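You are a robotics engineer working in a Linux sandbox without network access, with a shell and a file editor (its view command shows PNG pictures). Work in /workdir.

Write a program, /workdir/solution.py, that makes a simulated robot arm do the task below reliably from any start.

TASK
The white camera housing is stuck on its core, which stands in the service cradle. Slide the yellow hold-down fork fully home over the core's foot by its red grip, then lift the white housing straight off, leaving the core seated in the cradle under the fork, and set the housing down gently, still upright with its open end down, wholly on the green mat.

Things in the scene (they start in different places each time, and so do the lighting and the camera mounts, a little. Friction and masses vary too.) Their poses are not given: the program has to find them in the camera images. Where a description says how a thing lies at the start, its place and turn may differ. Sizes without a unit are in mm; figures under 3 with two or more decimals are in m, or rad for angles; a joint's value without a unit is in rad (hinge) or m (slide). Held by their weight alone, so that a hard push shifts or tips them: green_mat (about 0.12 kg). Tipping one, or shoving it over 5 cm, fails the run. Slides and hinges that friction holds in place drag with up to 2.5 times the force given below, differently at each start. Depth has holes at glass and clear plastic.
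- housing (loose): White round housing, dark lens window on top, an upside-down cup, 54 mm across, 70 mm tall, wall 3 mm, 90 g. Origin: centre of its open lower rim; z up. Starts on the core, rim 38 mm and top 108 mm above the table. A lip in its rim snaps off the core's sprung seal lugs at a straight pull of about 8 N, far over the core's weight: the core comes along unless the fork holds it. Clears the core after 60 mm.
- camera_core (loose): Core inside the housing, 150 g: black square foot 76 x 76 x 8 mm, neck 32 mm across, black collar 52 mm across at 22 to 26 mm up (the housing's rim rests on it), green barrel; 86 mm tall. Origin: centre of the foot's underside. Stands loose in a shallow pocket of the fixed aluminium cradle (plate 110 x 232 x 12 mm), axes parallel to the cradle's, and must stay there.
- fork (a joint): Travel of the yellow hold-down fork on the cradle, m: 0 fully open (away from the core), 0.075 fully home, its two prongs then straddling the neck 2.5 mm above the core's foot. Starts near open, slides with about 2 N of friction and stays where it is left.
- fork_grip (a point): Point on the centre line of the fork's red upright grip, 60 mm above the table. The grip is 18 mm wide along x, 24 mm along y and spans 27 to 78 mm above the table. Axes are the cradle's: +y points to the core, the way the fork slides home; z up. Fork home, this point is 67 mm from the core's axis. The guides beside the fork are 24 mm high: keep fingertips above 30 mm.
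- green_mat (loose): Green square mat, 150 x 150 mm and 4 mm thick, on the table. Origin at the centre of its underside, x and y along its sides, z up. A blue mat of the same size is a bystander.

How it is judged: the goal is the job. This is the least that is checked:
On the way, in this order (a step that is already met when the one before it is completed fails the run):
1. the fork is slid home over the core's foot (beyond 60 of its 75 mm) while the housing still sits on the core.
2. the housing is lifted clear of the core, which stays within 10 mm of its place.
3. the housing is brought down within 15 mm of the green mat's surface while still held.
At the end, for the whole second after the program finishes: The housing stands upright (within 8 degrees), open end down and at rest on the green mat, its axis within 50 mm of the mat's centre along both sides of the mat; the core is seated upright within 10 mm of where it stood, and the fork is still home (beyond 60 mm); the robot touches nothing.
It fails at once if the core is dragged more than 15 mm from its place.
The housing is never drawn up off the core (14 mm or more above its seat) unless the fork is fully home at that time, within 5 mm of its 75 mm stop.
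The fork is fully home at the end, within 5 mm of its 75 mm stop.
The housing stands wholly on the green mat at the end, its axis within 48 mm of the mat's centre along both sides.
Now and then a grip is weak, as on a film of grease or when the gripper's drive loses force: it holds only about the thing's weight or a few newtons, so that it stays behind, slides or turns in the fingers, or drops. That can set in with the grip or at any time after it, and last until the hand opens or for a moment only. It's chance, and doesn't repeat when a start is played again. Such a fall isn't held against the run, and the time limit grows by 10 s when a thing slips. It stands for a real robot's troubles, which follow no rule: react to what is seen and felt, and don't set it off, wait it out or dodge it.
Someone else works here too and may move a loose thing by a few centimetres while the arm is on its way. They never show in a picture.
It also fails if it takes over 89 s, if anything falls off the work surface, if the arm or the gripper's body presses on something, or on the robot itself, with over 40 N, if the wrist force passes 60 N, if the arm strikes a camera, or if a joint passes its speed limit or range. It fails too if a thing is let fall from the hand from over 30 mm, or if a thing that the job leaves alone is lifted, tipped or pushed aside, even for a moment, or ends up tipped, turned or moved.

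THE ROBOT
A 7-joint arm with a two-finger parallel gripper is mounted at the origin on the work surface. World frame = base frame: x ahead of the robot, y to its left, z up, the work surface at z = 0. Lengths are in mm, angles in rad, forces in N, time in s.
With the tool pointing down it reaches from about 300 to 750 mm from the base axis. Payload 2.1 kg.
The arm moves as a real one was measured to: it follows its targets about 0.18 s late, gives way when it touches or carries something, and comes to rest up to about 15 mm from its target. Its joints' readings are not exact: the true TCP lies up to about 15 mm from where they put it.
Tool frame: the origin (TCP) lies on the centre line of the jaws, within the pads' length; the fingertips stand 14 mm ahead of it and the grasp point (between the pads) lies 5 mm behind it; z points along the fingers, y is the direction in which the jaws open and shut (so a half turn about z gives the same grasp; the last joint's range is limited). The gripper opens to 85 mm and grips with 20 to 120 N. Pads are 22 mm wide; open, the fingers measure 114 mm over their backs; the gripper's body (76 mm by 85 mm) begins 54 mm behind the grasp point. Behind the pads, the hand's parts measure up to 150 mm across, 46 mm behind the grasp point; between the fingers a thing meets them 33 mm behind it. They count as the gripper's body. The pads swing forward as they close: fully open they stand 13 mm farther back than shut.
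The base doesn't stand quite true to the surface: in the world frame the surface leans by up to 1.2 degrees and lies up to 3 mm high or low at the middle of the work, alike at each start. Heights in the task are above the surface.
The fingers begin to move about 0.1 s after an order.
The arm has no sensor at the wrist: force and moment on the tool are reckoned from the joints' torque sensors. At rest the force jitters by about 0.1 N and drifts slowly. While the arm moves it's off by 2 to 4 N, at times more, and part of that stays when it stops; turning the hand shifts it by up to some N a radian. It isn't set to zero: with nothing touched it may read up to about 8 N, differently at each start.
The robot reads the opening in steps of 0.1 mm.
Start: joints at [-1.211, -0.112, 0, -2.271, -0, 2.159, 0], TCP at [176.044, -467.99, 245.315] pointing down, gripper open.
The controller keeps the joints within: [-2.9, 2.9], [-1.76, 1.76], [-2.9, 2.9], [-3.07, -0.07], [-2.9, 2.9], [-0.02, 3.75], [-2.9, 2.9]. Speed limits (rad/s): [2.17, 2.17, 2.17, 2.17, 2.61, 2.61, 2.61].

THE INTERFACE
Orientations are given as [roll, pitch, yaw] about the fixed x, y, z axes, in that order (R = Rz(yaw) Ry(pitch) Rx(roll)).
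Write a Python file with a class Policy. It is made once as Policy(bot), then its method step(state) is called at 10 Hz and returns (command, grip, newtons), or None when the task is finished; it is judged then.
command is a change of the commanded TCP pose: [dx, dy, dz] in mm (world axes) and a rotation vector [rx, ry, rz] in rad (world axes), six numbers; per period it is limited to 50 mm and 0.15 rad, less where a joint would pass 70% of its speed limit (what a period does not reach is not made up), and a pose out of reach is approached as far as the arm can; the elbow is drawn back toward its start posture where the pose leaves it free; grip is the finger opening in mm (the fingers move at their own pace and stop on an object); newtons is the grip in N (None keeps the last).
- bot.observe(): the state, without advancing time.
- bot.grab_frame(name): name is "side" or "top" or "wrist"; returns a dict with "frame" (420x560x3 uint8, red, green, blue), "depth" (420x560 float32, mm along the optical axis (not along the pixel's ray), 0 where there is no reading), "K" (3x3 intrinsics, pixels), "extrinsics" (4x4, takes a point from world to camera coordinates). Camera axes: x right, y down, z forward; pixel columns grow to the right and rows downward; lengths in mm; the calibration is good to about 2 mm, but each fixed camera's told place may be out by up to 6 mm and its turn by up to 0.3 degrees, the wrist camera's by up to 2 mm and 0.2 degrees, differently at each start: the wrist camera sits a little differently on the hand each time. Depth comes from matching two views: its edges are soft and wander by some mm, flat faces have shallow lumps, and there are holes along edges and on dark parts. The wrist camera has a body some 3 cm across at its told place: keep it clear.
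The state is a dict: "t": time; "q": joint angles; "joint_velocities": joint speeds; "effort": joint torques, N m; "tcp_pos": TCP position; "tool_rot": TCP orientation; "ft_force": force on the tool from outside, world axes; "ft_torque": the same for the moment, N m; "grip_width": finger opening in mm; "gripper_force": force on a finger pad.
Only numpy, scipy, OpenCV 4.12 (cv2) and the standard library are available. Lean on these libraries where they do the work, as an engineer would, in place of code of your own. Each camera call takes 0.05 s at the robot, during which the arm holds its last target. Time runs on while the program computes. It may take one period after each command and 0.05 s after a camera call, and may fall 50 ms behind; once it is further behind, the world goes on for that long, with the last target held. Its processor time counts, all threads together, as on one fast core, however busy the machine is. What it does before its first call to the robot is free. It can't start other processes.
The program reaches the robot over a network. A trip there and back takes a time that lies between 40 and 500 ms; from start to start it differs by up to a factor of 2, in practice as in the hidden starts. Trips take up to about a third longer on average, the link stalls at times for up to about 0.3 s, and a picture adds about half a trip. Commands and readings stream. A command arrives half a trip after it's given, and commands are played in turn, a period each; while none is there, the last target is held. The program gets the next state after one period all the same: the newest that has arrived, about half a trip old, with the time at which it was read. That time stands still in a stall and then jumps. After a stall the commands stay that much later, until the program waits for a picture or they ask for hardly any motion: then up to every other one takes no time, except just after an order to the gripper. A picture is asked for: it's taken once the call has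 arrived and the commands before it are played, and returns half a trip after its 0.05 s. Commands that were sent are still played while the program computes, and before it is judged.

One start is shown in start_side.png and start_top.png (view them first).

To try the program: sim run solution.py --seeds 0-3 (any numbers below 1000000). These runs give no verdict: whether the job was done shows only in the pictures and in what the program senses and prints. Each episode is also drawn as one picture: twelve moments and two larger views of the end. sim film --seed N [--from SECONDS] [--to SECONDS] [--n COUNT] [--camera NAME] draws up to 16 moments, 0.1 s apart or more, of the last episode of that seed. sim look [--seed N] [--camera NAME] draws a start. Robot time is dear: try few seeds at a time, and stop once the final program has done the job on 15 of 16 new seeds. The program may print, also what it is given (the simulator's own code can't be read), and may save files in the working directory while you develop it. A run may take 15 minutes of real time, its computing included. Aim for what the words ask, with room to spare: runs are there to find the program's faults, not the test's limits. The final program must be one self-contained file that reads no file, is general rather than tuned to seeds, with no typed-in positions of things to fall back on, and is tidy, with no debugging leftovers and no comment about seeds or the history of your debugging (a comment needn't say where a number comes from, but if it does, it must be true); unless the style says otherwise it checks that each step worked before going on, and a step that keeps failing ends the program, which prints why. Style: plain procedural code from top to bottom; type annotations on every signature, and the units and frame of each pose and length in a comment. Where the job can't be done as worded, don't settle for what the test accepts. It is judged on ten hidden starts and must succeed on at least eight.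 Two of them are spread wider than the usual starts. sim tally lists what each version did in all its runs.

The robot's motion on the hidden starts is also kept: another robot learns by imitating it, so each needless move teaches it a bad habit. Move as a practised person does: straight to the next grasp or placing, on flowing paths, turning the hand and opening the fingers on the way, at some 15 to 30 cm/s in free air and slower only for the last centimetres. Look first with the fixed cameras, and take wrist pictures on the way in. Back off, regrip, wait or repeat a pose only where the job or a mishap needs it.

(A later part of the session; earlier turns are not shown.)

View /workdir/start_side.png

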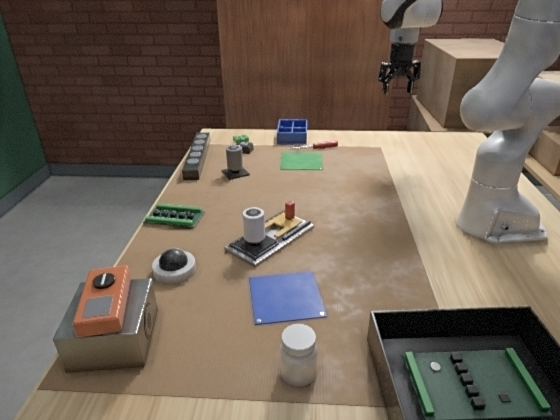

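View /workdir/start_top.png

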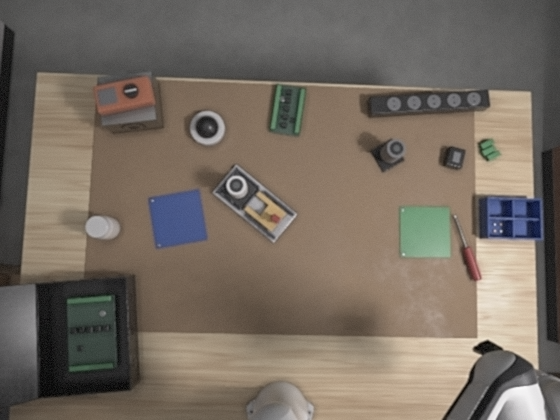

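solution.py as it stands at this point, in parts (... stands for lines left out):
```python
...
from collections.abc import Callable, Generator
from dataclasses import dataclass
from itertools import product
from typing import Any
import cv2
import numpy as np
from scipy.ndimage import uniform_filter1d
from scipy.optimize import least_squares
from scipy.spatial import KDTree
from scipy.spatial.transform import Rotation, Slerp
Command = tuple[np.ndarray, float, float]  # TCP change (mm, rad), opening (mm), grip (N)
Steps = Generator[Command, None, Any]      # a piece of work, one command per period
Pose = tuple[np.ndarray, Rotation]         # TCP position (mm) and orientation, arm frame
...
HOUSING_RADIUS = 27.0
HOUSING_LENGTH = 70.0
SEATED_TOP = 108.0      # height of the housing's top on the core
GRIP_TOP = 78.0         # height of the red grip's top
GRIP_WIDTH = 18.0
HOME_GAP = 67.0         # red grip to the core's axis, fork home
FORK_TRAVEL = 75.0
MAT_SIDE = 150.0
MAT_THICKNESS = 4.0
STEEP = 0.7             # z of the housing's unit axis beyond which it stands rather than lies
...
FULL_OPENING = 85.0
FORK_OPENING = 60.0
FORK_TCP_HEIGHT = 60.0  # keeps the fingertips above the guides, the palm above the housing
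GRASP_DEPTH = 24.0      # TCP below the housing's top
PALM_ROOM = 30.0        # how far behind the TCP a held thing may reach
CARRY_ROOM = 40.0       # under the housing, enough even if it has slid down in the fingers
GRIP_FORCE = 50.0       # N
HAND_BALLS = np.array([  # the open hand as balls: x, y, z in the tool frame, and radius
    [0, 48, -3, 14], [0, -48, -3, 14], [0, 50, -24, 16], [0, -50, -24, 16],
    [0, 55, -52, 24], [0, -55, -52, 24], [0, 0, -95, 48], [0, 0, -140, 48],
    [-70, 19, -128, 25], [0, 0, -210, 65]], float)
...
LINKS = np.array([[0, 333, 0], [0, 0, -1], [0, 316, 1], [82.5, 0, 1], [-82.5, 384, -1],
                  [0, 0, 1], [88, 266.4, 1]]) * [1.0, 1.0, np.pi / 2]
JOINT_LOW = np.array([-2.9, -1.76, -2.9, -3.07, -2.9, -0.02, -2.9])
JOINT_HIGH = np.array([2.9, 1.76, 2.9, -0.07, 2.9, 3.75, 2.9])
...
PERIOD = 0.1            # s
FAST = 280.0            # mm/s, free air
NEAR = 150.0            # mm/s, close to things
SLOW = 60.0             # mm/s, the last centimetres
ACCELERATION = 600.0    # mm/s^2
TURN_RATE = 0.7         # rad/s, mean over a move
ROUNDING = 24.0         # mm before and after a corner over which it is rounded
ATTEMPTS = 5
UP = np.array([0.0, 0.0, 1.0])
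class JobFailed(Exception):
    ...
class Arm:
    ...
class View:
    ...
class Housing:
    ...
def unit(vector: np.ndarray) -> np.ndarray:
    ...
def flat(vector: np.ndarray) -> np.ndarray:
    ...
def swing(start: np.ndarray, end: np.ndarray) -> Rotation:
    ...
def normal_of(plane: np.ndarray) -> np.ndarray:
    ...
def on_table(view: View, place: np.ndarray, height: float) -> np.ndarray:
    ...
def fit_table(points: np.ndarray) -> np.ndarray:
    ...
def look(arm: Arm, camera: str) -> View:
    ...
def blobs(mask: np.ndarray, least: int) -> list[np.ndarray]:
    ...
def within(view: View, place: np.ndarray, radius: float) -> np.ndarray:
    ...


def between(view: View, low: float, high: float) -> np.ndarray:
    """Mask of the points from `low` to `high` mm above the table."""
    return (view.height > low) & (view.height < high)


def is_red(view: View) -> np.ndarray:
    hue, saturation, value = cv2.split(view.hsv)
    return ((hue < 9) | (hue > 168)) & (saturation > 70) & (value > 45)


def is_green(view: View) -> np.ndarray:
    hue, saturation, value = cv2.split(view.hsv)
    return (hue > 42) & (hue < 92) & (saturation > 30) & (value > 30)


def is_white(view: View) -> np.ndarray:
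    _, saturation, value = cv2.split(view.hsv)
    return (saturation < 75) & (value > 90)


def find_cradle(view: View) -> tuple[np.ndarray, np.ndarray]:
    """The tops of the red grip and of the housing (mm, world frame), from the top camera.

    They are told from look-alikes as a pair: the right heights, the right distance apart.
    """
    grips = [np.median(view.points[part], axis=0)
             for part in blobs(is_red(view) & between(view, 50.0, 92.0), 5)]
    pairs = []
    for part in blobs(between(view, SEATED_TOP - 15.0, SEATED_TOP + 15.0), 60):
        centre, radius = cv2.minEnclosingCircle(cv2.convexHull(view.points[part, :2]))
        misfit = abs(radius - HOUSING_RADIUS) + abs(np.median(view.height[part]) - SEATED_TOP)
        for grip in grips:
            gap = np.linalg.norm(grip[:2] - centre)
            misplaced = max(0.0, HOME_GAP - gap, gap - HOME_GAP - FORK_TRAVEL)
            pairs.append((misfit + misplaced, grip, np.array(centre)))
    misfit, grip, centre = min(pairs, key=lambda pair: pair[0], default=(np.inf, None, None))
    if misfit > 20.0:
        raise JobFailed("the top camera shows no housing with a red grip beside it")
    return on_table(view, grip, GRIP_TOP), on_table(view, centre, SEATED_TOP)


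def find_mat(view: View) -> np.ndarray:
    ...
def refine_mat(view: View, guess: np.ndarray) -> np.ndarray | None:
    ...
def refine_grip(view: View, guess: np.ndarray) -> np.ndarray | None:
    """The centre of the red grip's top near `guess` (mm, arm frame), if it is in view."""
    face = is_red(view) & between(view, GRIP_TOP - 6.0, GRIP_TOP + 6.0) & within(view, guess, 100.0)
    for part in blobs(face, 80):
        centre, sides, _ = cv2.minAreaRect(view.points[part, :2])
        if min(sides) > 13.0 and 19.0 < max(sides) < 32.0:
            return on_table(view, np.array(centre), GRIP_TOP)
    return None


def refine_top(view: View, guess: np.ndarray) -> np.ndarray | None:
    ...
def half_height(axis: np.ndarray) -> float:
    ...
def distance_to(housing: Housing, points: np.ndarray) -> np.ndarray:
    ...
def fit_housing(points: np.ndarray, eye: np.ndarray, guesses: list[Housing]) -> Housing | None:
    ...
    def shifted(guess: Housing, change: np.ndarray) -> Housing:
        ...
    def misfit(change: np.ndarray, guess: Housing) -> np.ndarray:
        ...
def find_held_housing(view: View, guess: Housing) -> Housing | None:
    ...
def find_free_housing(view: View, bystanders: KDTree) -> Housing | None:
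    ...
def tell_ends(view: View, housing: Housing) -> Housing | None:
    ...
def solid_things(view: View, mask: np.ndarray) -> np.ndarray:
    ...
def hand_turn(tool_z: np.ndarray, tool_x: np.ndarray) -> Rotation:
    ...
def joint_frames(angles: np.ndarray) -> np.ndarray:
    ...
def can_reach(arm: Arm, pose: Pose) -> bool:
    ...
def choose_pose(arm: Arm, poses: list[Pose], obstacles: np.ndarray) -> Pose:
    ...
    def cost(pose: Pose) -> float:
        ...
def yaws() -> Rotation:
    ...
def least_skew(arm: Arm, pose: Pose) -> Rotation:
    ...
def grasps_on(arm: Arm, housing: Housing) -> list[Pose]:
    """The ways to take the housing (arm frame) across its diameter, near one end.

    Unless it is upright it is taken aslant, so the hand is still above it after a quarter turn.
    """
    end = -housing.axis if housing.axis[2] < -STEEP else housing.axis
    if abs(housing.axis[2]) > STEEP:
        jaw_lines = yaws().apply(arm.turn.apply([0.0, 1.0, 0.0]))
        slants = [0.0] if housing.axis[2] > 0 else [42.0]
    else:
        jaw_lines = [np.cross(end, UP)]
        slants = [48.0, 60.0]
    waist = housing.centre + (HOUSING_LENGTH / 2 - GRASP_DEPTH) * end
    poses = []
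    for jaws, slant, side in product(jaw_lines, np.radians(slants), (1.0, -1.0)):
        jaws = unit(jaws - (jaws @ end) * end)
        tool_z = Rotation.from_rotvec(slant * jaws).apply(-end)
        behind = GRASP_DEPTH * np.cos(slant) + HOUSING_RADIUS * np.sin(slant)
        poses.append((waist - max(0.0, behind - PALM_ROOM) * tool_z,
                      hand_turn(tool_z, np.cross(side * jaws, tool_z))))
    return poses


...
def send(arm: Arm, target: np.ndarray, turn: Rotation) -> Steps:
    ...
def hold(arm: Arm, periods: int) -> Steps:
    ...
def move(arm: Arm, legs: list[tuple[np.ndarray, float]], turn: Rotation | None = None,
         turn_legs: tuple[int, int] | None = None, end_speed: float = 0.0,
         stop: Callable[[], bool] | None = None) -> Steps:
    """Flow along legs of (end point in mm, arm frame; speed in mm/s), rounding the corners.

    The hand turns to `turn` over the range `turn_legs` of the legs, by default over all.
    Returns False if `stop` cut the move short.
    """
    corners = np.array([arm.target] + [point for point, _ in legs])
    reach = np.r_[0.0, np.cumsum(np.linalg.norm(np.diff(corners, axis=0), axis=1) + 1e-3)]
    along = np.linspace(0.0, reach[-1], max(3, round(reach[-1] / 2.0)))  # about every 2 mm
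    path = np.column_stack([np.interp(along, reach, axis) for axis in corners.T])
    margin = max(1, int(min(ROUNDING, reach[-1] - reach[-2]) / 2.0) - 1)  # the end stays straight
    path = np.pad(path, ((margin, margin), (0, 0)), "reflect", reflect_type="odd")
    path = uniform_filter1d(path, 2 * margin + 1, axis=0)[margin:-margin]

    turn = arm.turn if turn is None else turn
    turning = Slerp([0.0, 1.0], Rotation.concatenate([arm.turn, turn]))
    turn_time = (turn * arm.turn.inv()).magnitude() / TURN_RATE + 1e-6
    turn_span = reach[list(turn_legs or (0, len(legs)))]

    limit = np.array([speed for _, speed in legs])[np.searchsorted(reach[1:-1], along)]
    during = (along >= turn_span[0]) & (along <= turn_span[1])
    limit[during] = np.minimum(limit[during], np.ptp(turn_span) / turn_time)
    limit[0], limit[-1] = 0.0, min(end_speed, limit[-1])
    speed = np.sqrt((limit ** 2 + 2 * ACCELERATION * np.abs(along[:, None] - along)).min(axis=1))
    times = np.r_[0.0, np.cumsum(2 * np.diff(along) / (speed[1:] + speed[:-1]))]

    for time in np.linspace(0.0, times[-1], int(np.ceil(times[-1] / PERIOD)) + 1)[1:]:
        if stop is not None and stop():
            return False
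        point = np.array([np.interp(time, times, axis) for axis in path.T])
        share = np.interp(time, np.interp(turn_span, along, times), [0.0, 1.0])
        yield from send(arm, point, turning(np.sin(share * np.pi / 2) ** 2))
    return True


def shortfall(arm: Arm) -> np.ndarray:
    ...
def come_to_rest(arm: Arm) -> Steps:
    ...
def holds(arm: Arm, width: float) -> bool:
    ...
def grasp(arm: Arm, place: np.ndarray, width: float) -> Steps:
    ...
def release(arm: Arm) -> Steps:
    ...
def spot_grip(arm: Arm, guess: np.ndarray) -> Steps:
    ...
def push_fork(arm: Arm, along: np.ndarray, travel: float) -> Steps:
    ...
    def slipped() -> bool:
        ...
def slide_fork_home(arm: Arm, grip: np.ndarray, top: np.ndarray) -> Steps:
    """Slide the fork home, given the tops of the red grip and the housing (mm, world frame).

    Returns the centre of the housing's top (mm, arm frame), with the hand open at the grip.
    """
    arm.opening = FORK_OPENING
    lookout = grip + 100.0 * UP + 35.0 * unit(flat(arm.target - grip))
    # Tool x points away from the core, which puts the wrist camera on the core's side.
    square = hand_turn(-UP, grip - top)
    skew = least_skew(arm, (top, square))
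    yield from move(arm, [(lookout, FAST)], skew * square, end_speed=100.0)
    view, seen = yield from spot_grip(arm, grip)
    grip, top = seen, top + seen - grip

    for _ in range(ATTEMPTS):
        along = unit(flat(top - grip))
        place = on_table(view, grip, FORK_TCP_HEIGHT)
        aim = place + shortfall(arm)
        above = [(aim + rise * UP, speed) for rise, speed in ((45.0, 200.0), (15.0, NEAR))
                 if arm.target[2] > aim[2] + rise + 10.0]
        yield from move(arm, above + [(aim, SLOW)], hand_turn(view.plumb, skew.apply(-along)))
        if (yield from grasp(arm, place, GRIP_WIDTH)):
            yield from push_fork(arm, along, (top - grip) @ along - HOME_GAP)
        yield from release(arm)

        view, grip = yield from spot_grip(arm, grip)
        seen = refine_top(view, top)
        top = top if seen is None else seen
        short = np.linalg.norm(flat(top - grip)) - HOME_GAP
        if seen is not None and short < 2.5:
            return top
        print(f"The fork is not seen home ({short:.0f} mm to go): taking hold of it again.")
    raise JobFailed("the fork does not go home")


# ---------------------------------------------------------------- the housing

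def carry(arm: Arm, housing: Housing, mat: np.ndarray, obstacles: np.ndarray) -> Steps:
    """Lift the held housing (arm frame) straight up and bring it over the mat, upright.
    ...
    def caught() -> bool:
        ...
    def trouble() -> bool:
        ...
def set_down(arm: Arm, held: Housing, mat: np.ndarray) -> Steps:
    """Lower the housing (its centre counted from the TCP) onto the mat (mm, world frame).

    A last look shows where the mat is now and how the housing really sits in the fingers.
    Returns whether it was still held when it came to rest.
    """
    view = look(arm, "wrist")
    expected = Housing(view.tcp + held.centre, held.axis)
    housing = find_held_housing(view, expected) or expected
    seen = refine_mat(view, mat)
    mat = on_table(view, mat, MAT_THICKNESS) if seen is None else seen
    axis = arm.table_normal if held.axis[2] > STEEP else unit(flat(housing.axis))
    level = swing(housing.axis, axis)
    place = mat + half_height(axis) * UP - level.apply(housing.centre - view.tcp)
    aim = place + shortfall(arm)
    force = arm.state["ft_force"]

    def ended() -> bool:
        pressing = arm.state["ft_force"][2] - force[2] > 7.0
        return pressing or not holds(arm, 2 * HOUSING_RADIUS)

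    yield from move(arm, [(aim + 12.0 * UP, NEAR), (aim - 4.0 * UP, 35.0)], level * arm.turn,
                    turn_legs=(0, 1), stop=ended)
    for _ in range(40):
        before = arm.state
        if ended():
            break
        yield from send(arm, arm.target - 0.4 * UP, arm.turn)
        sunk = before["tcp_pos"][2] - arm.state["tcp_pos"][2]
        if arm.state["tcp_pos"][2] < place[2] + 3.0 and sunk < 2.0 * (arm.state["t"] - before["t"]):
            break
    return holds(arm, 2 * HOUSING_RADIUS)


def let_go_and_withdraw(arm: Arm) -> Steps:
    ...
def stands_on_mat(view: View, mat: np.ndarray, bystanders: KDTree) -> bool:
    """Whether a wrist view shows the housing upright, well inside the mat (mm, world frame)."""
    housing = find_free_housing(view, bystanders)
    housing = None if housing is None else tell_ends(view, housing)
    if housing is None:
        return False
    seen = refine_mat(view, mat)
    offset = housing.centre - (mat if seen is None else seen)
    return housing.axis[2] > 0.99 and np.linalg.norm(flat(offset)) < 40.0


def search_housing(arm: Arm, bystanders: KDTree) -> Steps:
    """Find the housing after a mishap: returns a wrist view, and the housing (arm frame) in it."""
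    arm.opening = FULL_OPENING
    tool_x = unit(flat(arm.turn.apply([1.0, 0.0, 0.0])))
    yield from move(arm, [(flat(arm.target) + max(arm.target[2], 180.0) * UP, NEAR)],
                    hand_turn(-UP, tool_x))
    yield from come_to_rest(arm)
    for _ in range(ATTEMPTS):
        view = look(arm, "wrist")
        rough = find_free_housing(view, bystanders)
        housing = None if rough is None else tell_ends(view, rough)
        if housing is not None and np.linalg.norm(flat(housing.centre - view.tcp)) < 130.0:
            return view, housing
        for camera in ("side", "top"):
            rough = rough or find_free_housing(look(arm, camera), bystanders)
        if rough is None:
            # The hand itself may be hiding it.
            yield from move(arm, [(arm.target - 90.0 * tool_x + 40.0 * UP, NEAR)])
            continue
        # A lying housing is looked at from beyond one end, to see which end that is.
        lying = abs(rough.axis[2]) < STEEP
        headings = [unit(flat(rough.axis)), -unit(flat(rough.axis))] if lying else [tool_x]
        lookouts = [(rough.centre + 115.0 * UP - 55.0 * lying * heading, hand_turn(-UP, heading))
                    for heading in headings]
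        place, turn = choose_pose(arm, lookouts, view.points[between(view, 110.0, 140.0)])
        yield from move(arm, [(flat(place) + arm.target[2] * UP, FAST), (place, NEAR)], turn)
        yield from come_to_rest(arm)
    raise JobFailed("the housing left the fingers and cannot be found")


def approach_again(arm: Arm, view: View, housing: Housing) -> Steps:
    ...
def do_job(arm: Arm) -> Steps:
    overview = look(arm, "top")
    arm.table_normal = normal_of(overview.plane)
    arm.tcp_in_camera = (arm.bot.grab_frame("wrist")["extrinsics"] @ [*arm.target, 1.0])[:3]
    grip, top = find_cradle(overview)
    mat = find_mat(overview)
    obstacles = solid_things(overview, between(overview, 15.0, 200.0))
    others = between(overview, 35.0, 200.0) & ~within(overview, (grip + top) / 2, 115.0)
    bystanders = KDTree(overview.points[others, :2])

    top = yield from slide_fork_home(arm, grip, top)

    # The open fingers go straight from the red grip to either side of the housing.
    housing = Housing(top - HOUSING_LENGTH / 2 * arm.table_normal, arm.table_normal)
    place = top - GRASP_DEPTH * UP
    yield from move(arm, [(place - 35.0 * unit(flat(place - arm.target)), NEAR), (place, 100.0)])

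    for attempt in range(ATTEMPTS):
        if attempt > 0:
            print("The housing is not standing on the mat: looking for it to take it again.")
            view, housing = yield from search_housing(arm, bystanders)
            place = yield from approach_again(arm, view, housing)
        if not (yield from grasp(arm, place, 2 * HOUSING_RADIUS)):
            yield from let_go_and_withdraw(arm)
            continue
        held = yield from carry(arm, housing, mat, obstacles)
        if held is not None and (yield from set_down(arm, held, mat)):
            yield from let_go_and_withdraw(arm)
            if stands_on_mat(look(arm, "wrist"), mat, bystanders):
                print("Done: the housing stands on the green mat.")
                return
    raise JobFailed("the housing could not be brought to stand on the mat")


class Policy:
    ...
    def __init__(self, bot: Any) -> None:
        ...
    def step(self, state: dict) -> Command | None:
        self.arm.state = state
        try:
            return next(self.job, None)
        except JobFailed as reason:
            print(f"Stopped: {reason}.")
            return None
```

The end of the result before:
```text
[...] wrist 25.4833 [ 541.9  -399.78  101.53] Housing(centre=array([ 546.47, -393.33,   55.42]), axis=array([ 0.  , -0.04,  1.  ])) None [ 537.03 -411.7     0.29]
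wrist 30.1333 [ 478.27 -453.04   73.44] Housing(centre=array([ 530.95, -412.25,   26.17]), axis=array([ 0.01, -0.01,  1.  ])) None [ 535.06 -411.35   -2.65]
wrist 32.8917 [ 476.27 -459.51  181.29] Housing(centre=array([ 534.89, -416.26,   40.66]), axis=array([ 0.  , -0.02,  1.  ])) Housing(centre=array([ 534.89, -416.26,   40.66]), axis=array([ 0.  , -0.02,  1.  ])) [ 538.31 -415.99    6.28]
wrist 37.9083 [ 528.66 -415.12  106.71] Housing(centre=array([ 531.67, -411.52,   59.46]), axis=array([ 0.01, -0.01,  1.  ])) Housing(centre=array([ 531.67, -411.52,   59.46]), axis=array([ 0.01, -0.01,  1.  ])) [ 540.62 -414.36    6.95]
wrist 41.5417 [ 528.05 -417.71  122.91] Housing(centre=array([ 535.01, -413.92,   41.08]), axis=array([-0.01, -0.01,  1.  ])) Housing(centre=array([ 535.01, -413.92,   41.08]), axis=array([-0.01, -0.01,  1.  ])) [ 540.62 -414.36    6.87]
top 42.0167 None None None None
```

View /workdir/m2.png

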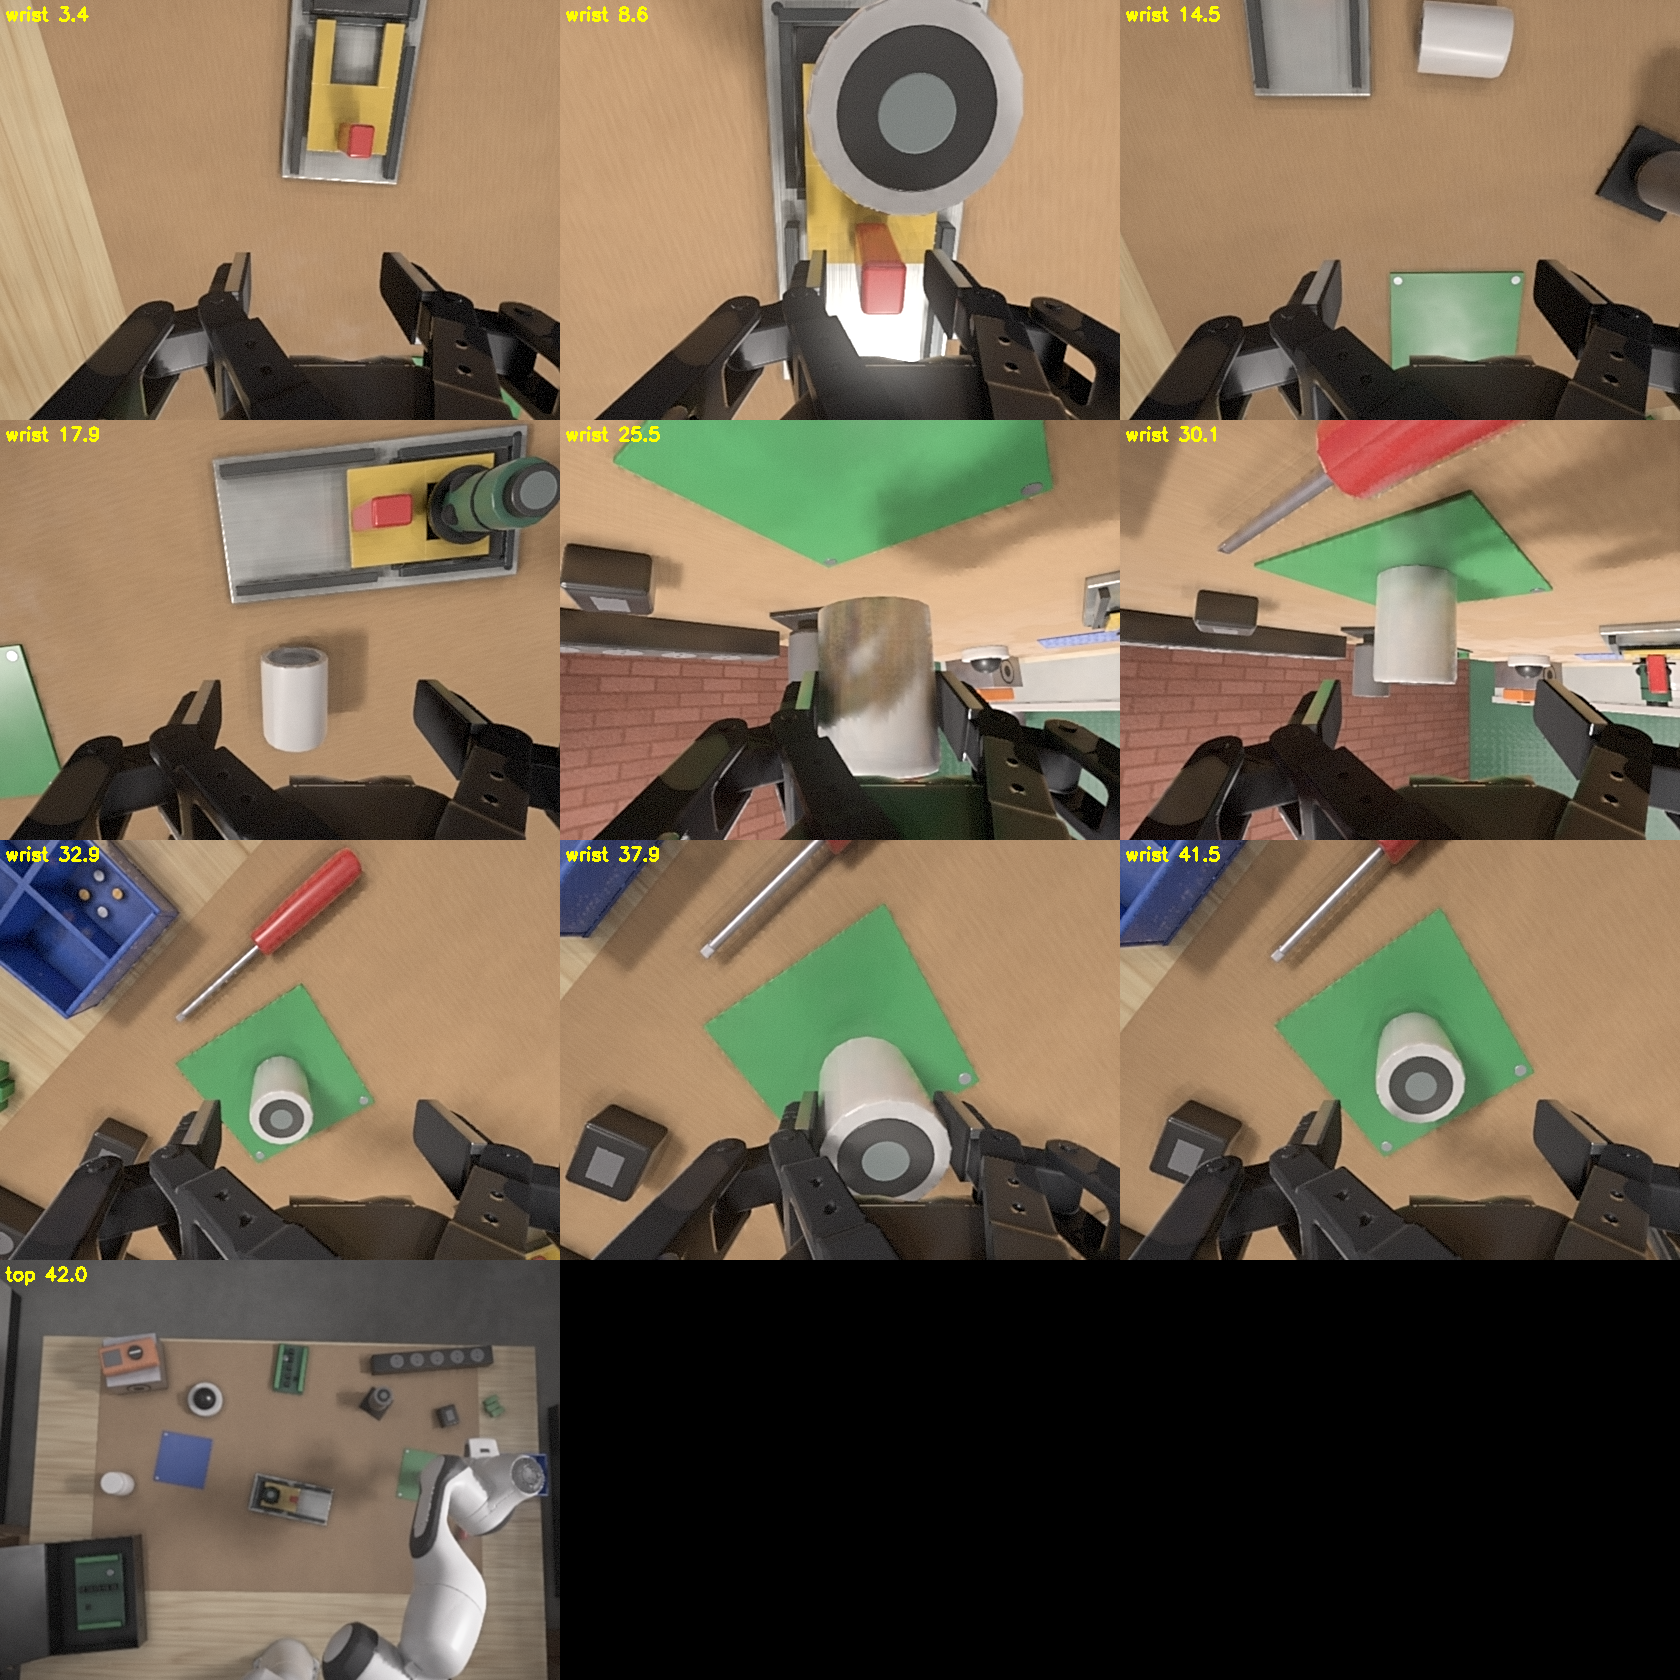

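```bash
cd /workdir; python3 - <<'E'
s=open('solution.py').read()
def rep(a,b):
    global s
    assert s.count(a)==1,a
    s=s.replace(a,b)
def span(a,b,new):
    global s
    i=s.index(a);j=s.index(b,i);s=s[:i]+new+s[j:]
span("    if abs(housing.axis[2]) > STEEP:\n        jaw","        jaws = unit(jaws -",'''    # A way is a slant from the housing's axis in degrees, and the side the camera is on.
    if abs(housing.axis[2]) > STEEP:
        jaw_lines = yaws().apply(arm.turn.apply([0.0, 1.0, 0.0]))
        ways = [(0.0, 1.0)] if housing.axis[2] > 0 else [(42.0, 1.0), (42.0, -1.0)]
    else:
        jaw_lines = [np.cross(end, UP)]
        ways = [(45.0, 1.0), (45.0, -1.0), (60.0, -1.0)]  # the steep one ends camera uppermost
    waist = housing.centre + (HOUSING_LENGTH / 2 - GRASP_DEPTH) * end
    poses = []
    for jaws, (degrees, side) in product(jaw_lines, ways):
        slant = np.radians(degrees)
''')
rep("limit = np.array([speed for _, speed in legs])","limit = np.array([speed for _, speed in legs], float)")
rep("[(aim + 12.0 * UP, NEAR), (aim - 4.0 * UP, 35.0)]","[(aim + 16.0 * UP, NEAR), (aim - 4.0 * UP, 35.0)]")
span("    housing = None if housing is None else tell_ends(view, housing)\n    if housing is None:\n        return False","def search_housing",'''    if housing is None:
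        return False
    oriented = tell_ends(view, housing)
    upright = abs(housing.axis[2]) if oriented is None else oriented.axis[2]
    seen = refine_mat(view, mat)
    offset = housing.centre - (mat if seen is None else seen)
    return upright > 0.99 and np.linalg.norm(flat(offset)) < 40.0


''')
span("    for attempt in range(ATTEMPTS):\n        if attempt > 0","class Policy",'''    for _ in range(ATTEMPTS):
        placed = False
        if (yield from grasp(arm, place, 2 * HOUSING_RADIUS)):
            held = yield from carry(arm, housing, mat, obstacles)
            placed = held is not None and (yield from set_down(arm, held, mat))
            if placed:
                yield from let_go_and_withdraw(arm)
        else:
            yield from let_go_and_withdraw(arm)
        if placed and stands_on_mat(look(arm, "wrist"), mat, bystanders):
            return
        print("The housing is not seen standing on the mat: looking for it.")
        view, housing = yield from search_housing(arm, bystanders)
        if placed and stands_on_mat(view, mat, bystanders):
            return
        place = yield from approach_again(arm, view, housing)
    raise JobFailed("the housing could not be brought to stand on the mat")


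''')
rep('''            return next(self.job, None)
''','''            return next(self.job)
        except StopIteration:
            print("Done: the housing stands on the green mat.")
''')
rep('''            print(f"Stopped: {reason}.")
            return None''','''            print(f"Stopped: {reason}.")
        return None''')
open('solution.py','w').write(s)
E
python3 - <<'E'
import cv2,numpy as np
for f in open('l.txt'):
    h=cv2.cvtColor(cv2.imread(f.strip()),cv2.COLOR_BGR2HSV);H,S,V=cv2.split(h)
    m=((H>42)&(H<92)&(S>15)&(V>30)).astype('u1');m[:130]=0;m[300:]=0;m[:,:100]=0
    n,l,s,_=cv2.connectedComponentsWithStats(m);i=1+np.argmax(s[1:,4]);k=cv2.erode((l==i).astype('u1'),np.ones((5,5)))>0
    r=(((H<9)|(H>168))&(S>70));print(s[i,4],np.percentile(S[k],[1,50]),np.percentile(H[k],[1,99]),end=' | ')
E
```

```text
2473 [57. 64.] [60. 64.] | 2413 [59.94 70.  ] [62. 66.] | 2662 [61. 76.] [62. 66.] | 2489 [57.64 67.  ] [60. 64.] | 2621 [67. 81.] [61. 65.] | 2517 [54. 62.] [59. 64.] | 2517 [67. 77.] [62. 66.] | 2555 [57. 68.] [59. 63.] | 2644 [64. 77.] [62. 66.] | 2521 [44. 56.] [62. 66.] | 2391 [48. 54.] [59. 64.] | 2433 [56. 60.] [56. 60.] | 2584 [52. 62.] [62. 66.] | 2499 [55.82 70.  ] [61. 66.] | 2427 [46. 55.] [58. 66.] | 2413 [50. 61.] [60. 65.] | 2511 [63. 74.] [61. 65.] | 2466 [50.53 61.  ] [62. 66.] | 2446 [64. 73.] [63. 67.] | 2649 [56. 67.] [61. 65.] | 2630 [61. 73.] [62. 66.] | 2651 [46. 56.] [62. 66.] | 2666 [56. 69.] [62. 66.] | 2715 [63. 75.] [63. 66.] |
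```

```bash
cd /workdir; sed -i 's/(saturation > 30) & (value > 30)/(saturation > 22) \& (value > 30)/' solution.py; cat > mg.py <<'E'
import pickle,glob,numpy as np
from solution import *
np.set_printoptions(precision=0,suppress=True)
class B:
    def grab_frame(s,n): return s.c
    def observe(s): return {}
seen=set()
for f in sorted(glob.glob('d/r*')):
    log,pics=pickle.load(open(f,'rb'));b=B();arm=Arm(b,{},None,None,None);b.c=pics[0][1];o=look(arm,'top');g,t=find_cradle(o);m=find_mat(o)
    if round(t[0]) in seen: continue
    seen.add(round(t[0]));arm.table_normal=normal_of(o.plane);arm.tcp_in_camera=(pics[1][1]['extrinsics']@[*log[0][1]['tcp_pos'],1])[:3]
    print([(int(p.sum()),np.median(o.hsv[p],0)) for p in blobs(is_red(o)&between(o,50,92),2)],'table',np.median(o.hsv[within(o,t,250)],0),end=' ')
    for i in (2,3):
        b.c=pics[i][1];v=look(arm,'wrist');gg=refine_grip(v,g);k=within(v,gg,7)&between(v,70,85);p=blobs(is_red(v)&between(v,72,84)&within(v,gg,30),50)[0]
        print('| grip',np.percentile(v.hsv[k][:,1],5),np.sort(cv2.minAreaRect(v.points[p,:2])[1]),end=' ')
    tt=refine_top(v,t);k=within(v,tt,25)&~within(v,tt,22)&between(v,100,115);print('white S95',np.percentile(v.hsv[k][:,1],95),'V5',np.percentile(v.hsv[k][:,2],5))
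E
python3 mg.py
```

```text
[(27, array([  4., 120., 132.])), (18, array([  8.,  86., 126.])), (10, array([  8.,  82., 128.])), (2, array([  7.,  74., 127.])), (2, array([  8.,  74., 144.]))] table [ 13.  79. 138.] | grip 144.0 [18. 23.] | grip 114.0 [18. 26.] white S95 21.0 V5 185.0
[(35, array([  4., 120., 132.])), (3, array([  8.,  80., 124.])), (3, array([ 7., 76., 97.])), (3, array([  8.,  78., 101.])), (3, array([ 7., 72., 95.])), (2, array([ 7., 72., 99.])), (2, array([ 7., 77., 99.])), (2, array([ 7., 72., 98.]))] table [ 12.  78. 141.] | grip 147.0 [17. 22.] | grip 111.0 [17. 25.] white S95 22.0 V5 178.0
[(28, array([  5., 120., 144.])), (26, array([ 7., 89., 88.])), (19, array([ 7., 84., 83.])), (17, array([ 7., 86., 85.]))] table [ 13.  79. 140.] | grip 137.0 [17. 23.] | grip 122.0 [18. 25.] white S95 21.0 V5 187.0
[(39, array([  4., 113., 142.])), (7, array([ 5., 80., 91.])), (5, array([  8.,  88., 132.])), (5, array([  8.,  80., 119.])), (3, array([ 6., 80., 89.])), (2, array([ 7., 89., 99.])), (2, array([ 5., 82., 89.])), (2, array([ 5., 86., 96.]))] table [ 14.  72. 130.] | grip 143.25 [17. 23.] | grip 94.0 [17. 25.] white S95 27.0 V5 151.0
[(37, array([  4., 117., 128.])), (19, array([  8.,  83., 139.])), (11, array([  8.,  89., 130.])), (3, array([  7.,  71., 104.])), (3, array([  8.,  80., 103.]))] table [ 14.  72. 131.] | grip 145.0 [17. 22.] | grip 53.0 [17. 24.] white S95 16.0 V5 146.0
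[(75, array([ 7., 98., 85.])), (50, array([  4., 116., 104.])), (32, array([ 7., 86., 88.]))] table [ 14.  77. 130.] | grip 143.15 [18. 22.] | grip 97.0 [18. 25.] white S95 20.0 V5 155.0
[(34, array([  7.,  83., 102.])), (25, array([  5., 120., 133.])), (11, array([  8.,  83., 114.])), (8, array([ 6., 84., 98.])), (5, array([  8.,  90., 113.])), (4, array([ 6., 80., 96.])), (2, array([  8.,  78., 108.])), (2, array([ 8., 80., 91.])), (2, array([  6.,  79., 106.]))] table [ 12.  72. 134.] | grip 149.0 [17. 21.] | grip 94.0 [17. 24.] white S95 26.0 V5 154.0
[(36, array([  5., 117., 130.])), (4, array([  8.,  86., 114.])), (2, array([  8.,  76., 127.]))] table [ 14.  73. 138.] | grip 144.0 [17. 22.] | grip 76.0 [18. 24.] white S95 19.0 V5 164.0
[(37, array([  4., 112., 131.])), (12, array([ 8., 77., 90.])), (10, array([  8.,  83., 103.])), (9, array([ 8., 81., 89.])), (2, array([ 8., 76., 90.])), (2, array([ 8., 74., 86.])), (2, array([ 6., 73., 87.])), (2, array([  8.,  76., 120.]))] table [ 12.  74. 135.] | grip 138.0 [17. 23.] | grip 107.0 [18. 25.] white S95 19.0 V5 144.0
[(46, array([  4., 110., 133.])), (18, array([ 8., 84., 73.])), (3, array([ 8., 77., 76.]))] table [ 13.  70. 134.] | grip 112.0 [17. 23.] | grip 82.0 [17. 25.] white S95 17.0 V5 135.0
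[(39, array([  5., 123., 122.])), (4, array([  8.,  74., 105.])), (2, array([ 4., 72., 89.]))] table [ 13.  75. 131.] | grip 149.0 [17. 22.] | grip 85.7 [17. 25.] white S95 30.0 V5 145.0
```

```bash
cd /workdir; python3 - <<'E'
s=open('solution.py').read()
def rep(a,b):
    global s
    assert s.count(a)==1,a
    s=s.replace(a,b)
rep("def is_red(view: View) -> np.ndarray:","def is_red(view: View, least_saturation: int = 70) -> np.ndarray:")
rep("(saturation > 70) & (value > 45)","(saturation > least_saturation) & (value > 45)")
rep('''    face = is_red(view) & between(view, GRIP_TOP - 6.0, GRIP_TOP + 6.0) & within(view, guess, 100.0)
    for part in blobs(face, 80):''','''    face = between(view, GRIP_TOP - 6.0, GRIP_TOP + 6.0) & within(view, guess, 100.0)
    for part in blobs(face & is_red(view, 35), 80):  # glare can make the top face pale''')
rep('''    grips = [np.median(view.points[part], axis=0)
''','''    grips = [(np.median(view.points[part], axis=0), np.median(view.hsv[part, 1]))
''')
rep('''        for grip in grips:
''','''        for grip, saturation in grips:
''')
rep('''            pairs.append((misfit + misplaced, grip, np.array(centre)))''','''            pale = max(0.0, 120.0 - saturation) / 5.0
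            pairs.append((misfit + misplaced + pale, grip, np.array(centre)))''')
rep("if misfit > 20.0:","if misfit > 25.0:")
rep("the right heights, the right distance apart.","the right heights, the right distance apart\n    and the strongest red.")
open('solution.py','w').write(s)
E
python3 mg.py | sed 's/.*table//' ; python3 ev.py d/r17992164* | cut -c1-30
mk(){ (cat solution.py harness.txt; echo "MODE=$2"; cat inj.txt; echo "$3") > $1; }
mk t1.py "('fork',6,12)" "JOINT_HIGH[6]=2.45"; mk t2.py "('stay',6)"; mk t3.py "('drop',12)"; mk t4.py "('drop',22)"
sim run t1.py --seeds 18 & sim run t2.py --seeds 24 & sim run t3.py --seeds 25 & sim run t4.py --seeds 26; wait
```

```text
 [ 13.  79. 138.] | grip 144.0 [18. 23.] | grip 114.0 [18. 26.] white S95 21.0 V5 185.0
 [ 12.  78. 141.] | grip 147.0 [17. 22.] | grip 111.0 [17. 25.] white S95 22.0 V5 178.0
 [ 13.  79. 140.] | grip 137.0 [17. 23.] | grip 122.0 [18. 25.] white S95 21.0 V5 187.0
 [ 14.  72. 130.] | grip 143.25 [17. 23.] | grip 94.0 [17. 25.] white S95 27.0 V5 151.0
 [ 14.  72. 131.] | grip 145.0 [17. 22.] | grip 51.0 [17. 24.] white S95 16.0 V5 146.0
 [ 14.  77. 130.] | grip 143.15 [18. 22.] | grip 97.0 [18. 25.] white S95 20.0 V5 155.0
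 [ 12.  72. 134.] | grip 149.0 [17. 21.] | grip 92.0 [17. 24.] white S95 26.0 V5 154.0
 [ 14.  73. 138.] | grip 144.0 [17. 22.] | grip 76.0 [18. 24.] white S95 19.0 V5 164.0
 [ 12.  74. 135.] | grip 138.0 [17. 23.] | grip 107.0 [18. 25.] white S95 19.0 V5 144.0
 [ 13.  70. 134.] | grip 112.0 [17. 23.] | grip 82.55000000000001 [17. 25.] white S95 17.0 V5 135.0
 [ 13.  75. 131.] | grip 149.0 [17. 22.] | grip 89.0 [17. 25.] white S95 30.0 V5 145.0
406.175.pkl gap 65.9 endgap(to
408.859.pkl gap 66.2 endgap(to
412.672.pkl gap 67.1 endgap(to
414.476.pkl gap 66.6 endgap(to
464.510.pkl gap 66.8 endgap(to
466.536.pkl gap 66.6 endgap(to
470.619.pkl gap 66.3 endgap(to
470.785.pkl gap 66.3 endgap(to
seed 24: ran (19.09 s)
  peaks (forces smoothed over 0.04 s; joint_speed as a share of its limit): {'wrist_N': 9.06, 'joint_speed': 0.4}; upsets: ['green_mat was moved 35 mm at 2.0 s']
  printed:
    Done: the housing stands on the green mat.
    /workdir/d/r1799217248.248.pkl
seed 18: ran (19.87 s, 0.05 s of it while the program computed)
  peaks (forces smoothed over 0.04 s; joint_speed as a share of its limit): {'wrist_N': 13.48, 'joint_speed': 0.49}; upsets: ['green_mat was moved 35 mm at 13.6 s']
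  printed:
    Done: the housing stands on the green mat.
    /workdir/d/r1799217248.289.pkl
seed 24 drawn, picture: /workdir/pics/film_33_24.png
1 run
seed 18 drawn, picture: /workdir/pics/film_34_18.png
1 run
seed 26: ran (31.52 s, 0.27 s of it while the program computed)
  peaks (forces smoothed over 0.04 s; joint_speed as a share of its limit): {'wrist_N': 10.73, 'joint_speed': 0.63}
  printed:
    The housing is not seen standing on the mat: looking for it.
    Stopped: the housing left the fingers and cannot be found.
    /workdir/d/r1799217286.953.pkl
seed 26 drawn, picture: /workdir/pics/film_32_26.png
1 run
seed 25: ran (24.77 s, 0.15 s of it while the program computed)
  peaks (forces smoothed over 0.04 s; joint_speed as a share of its limit): {'wrist_N': 10.06, 'joint_speed': 0.35}
  printed:
    The housing is not seen standing on the mat: looking for it.
    Done: the housing stands on the green mat.
    /workdir/d/r1799217296.998.pkl
seed 25 drawn, picture: /workdir/pics/film_35_25.png
1 run
```

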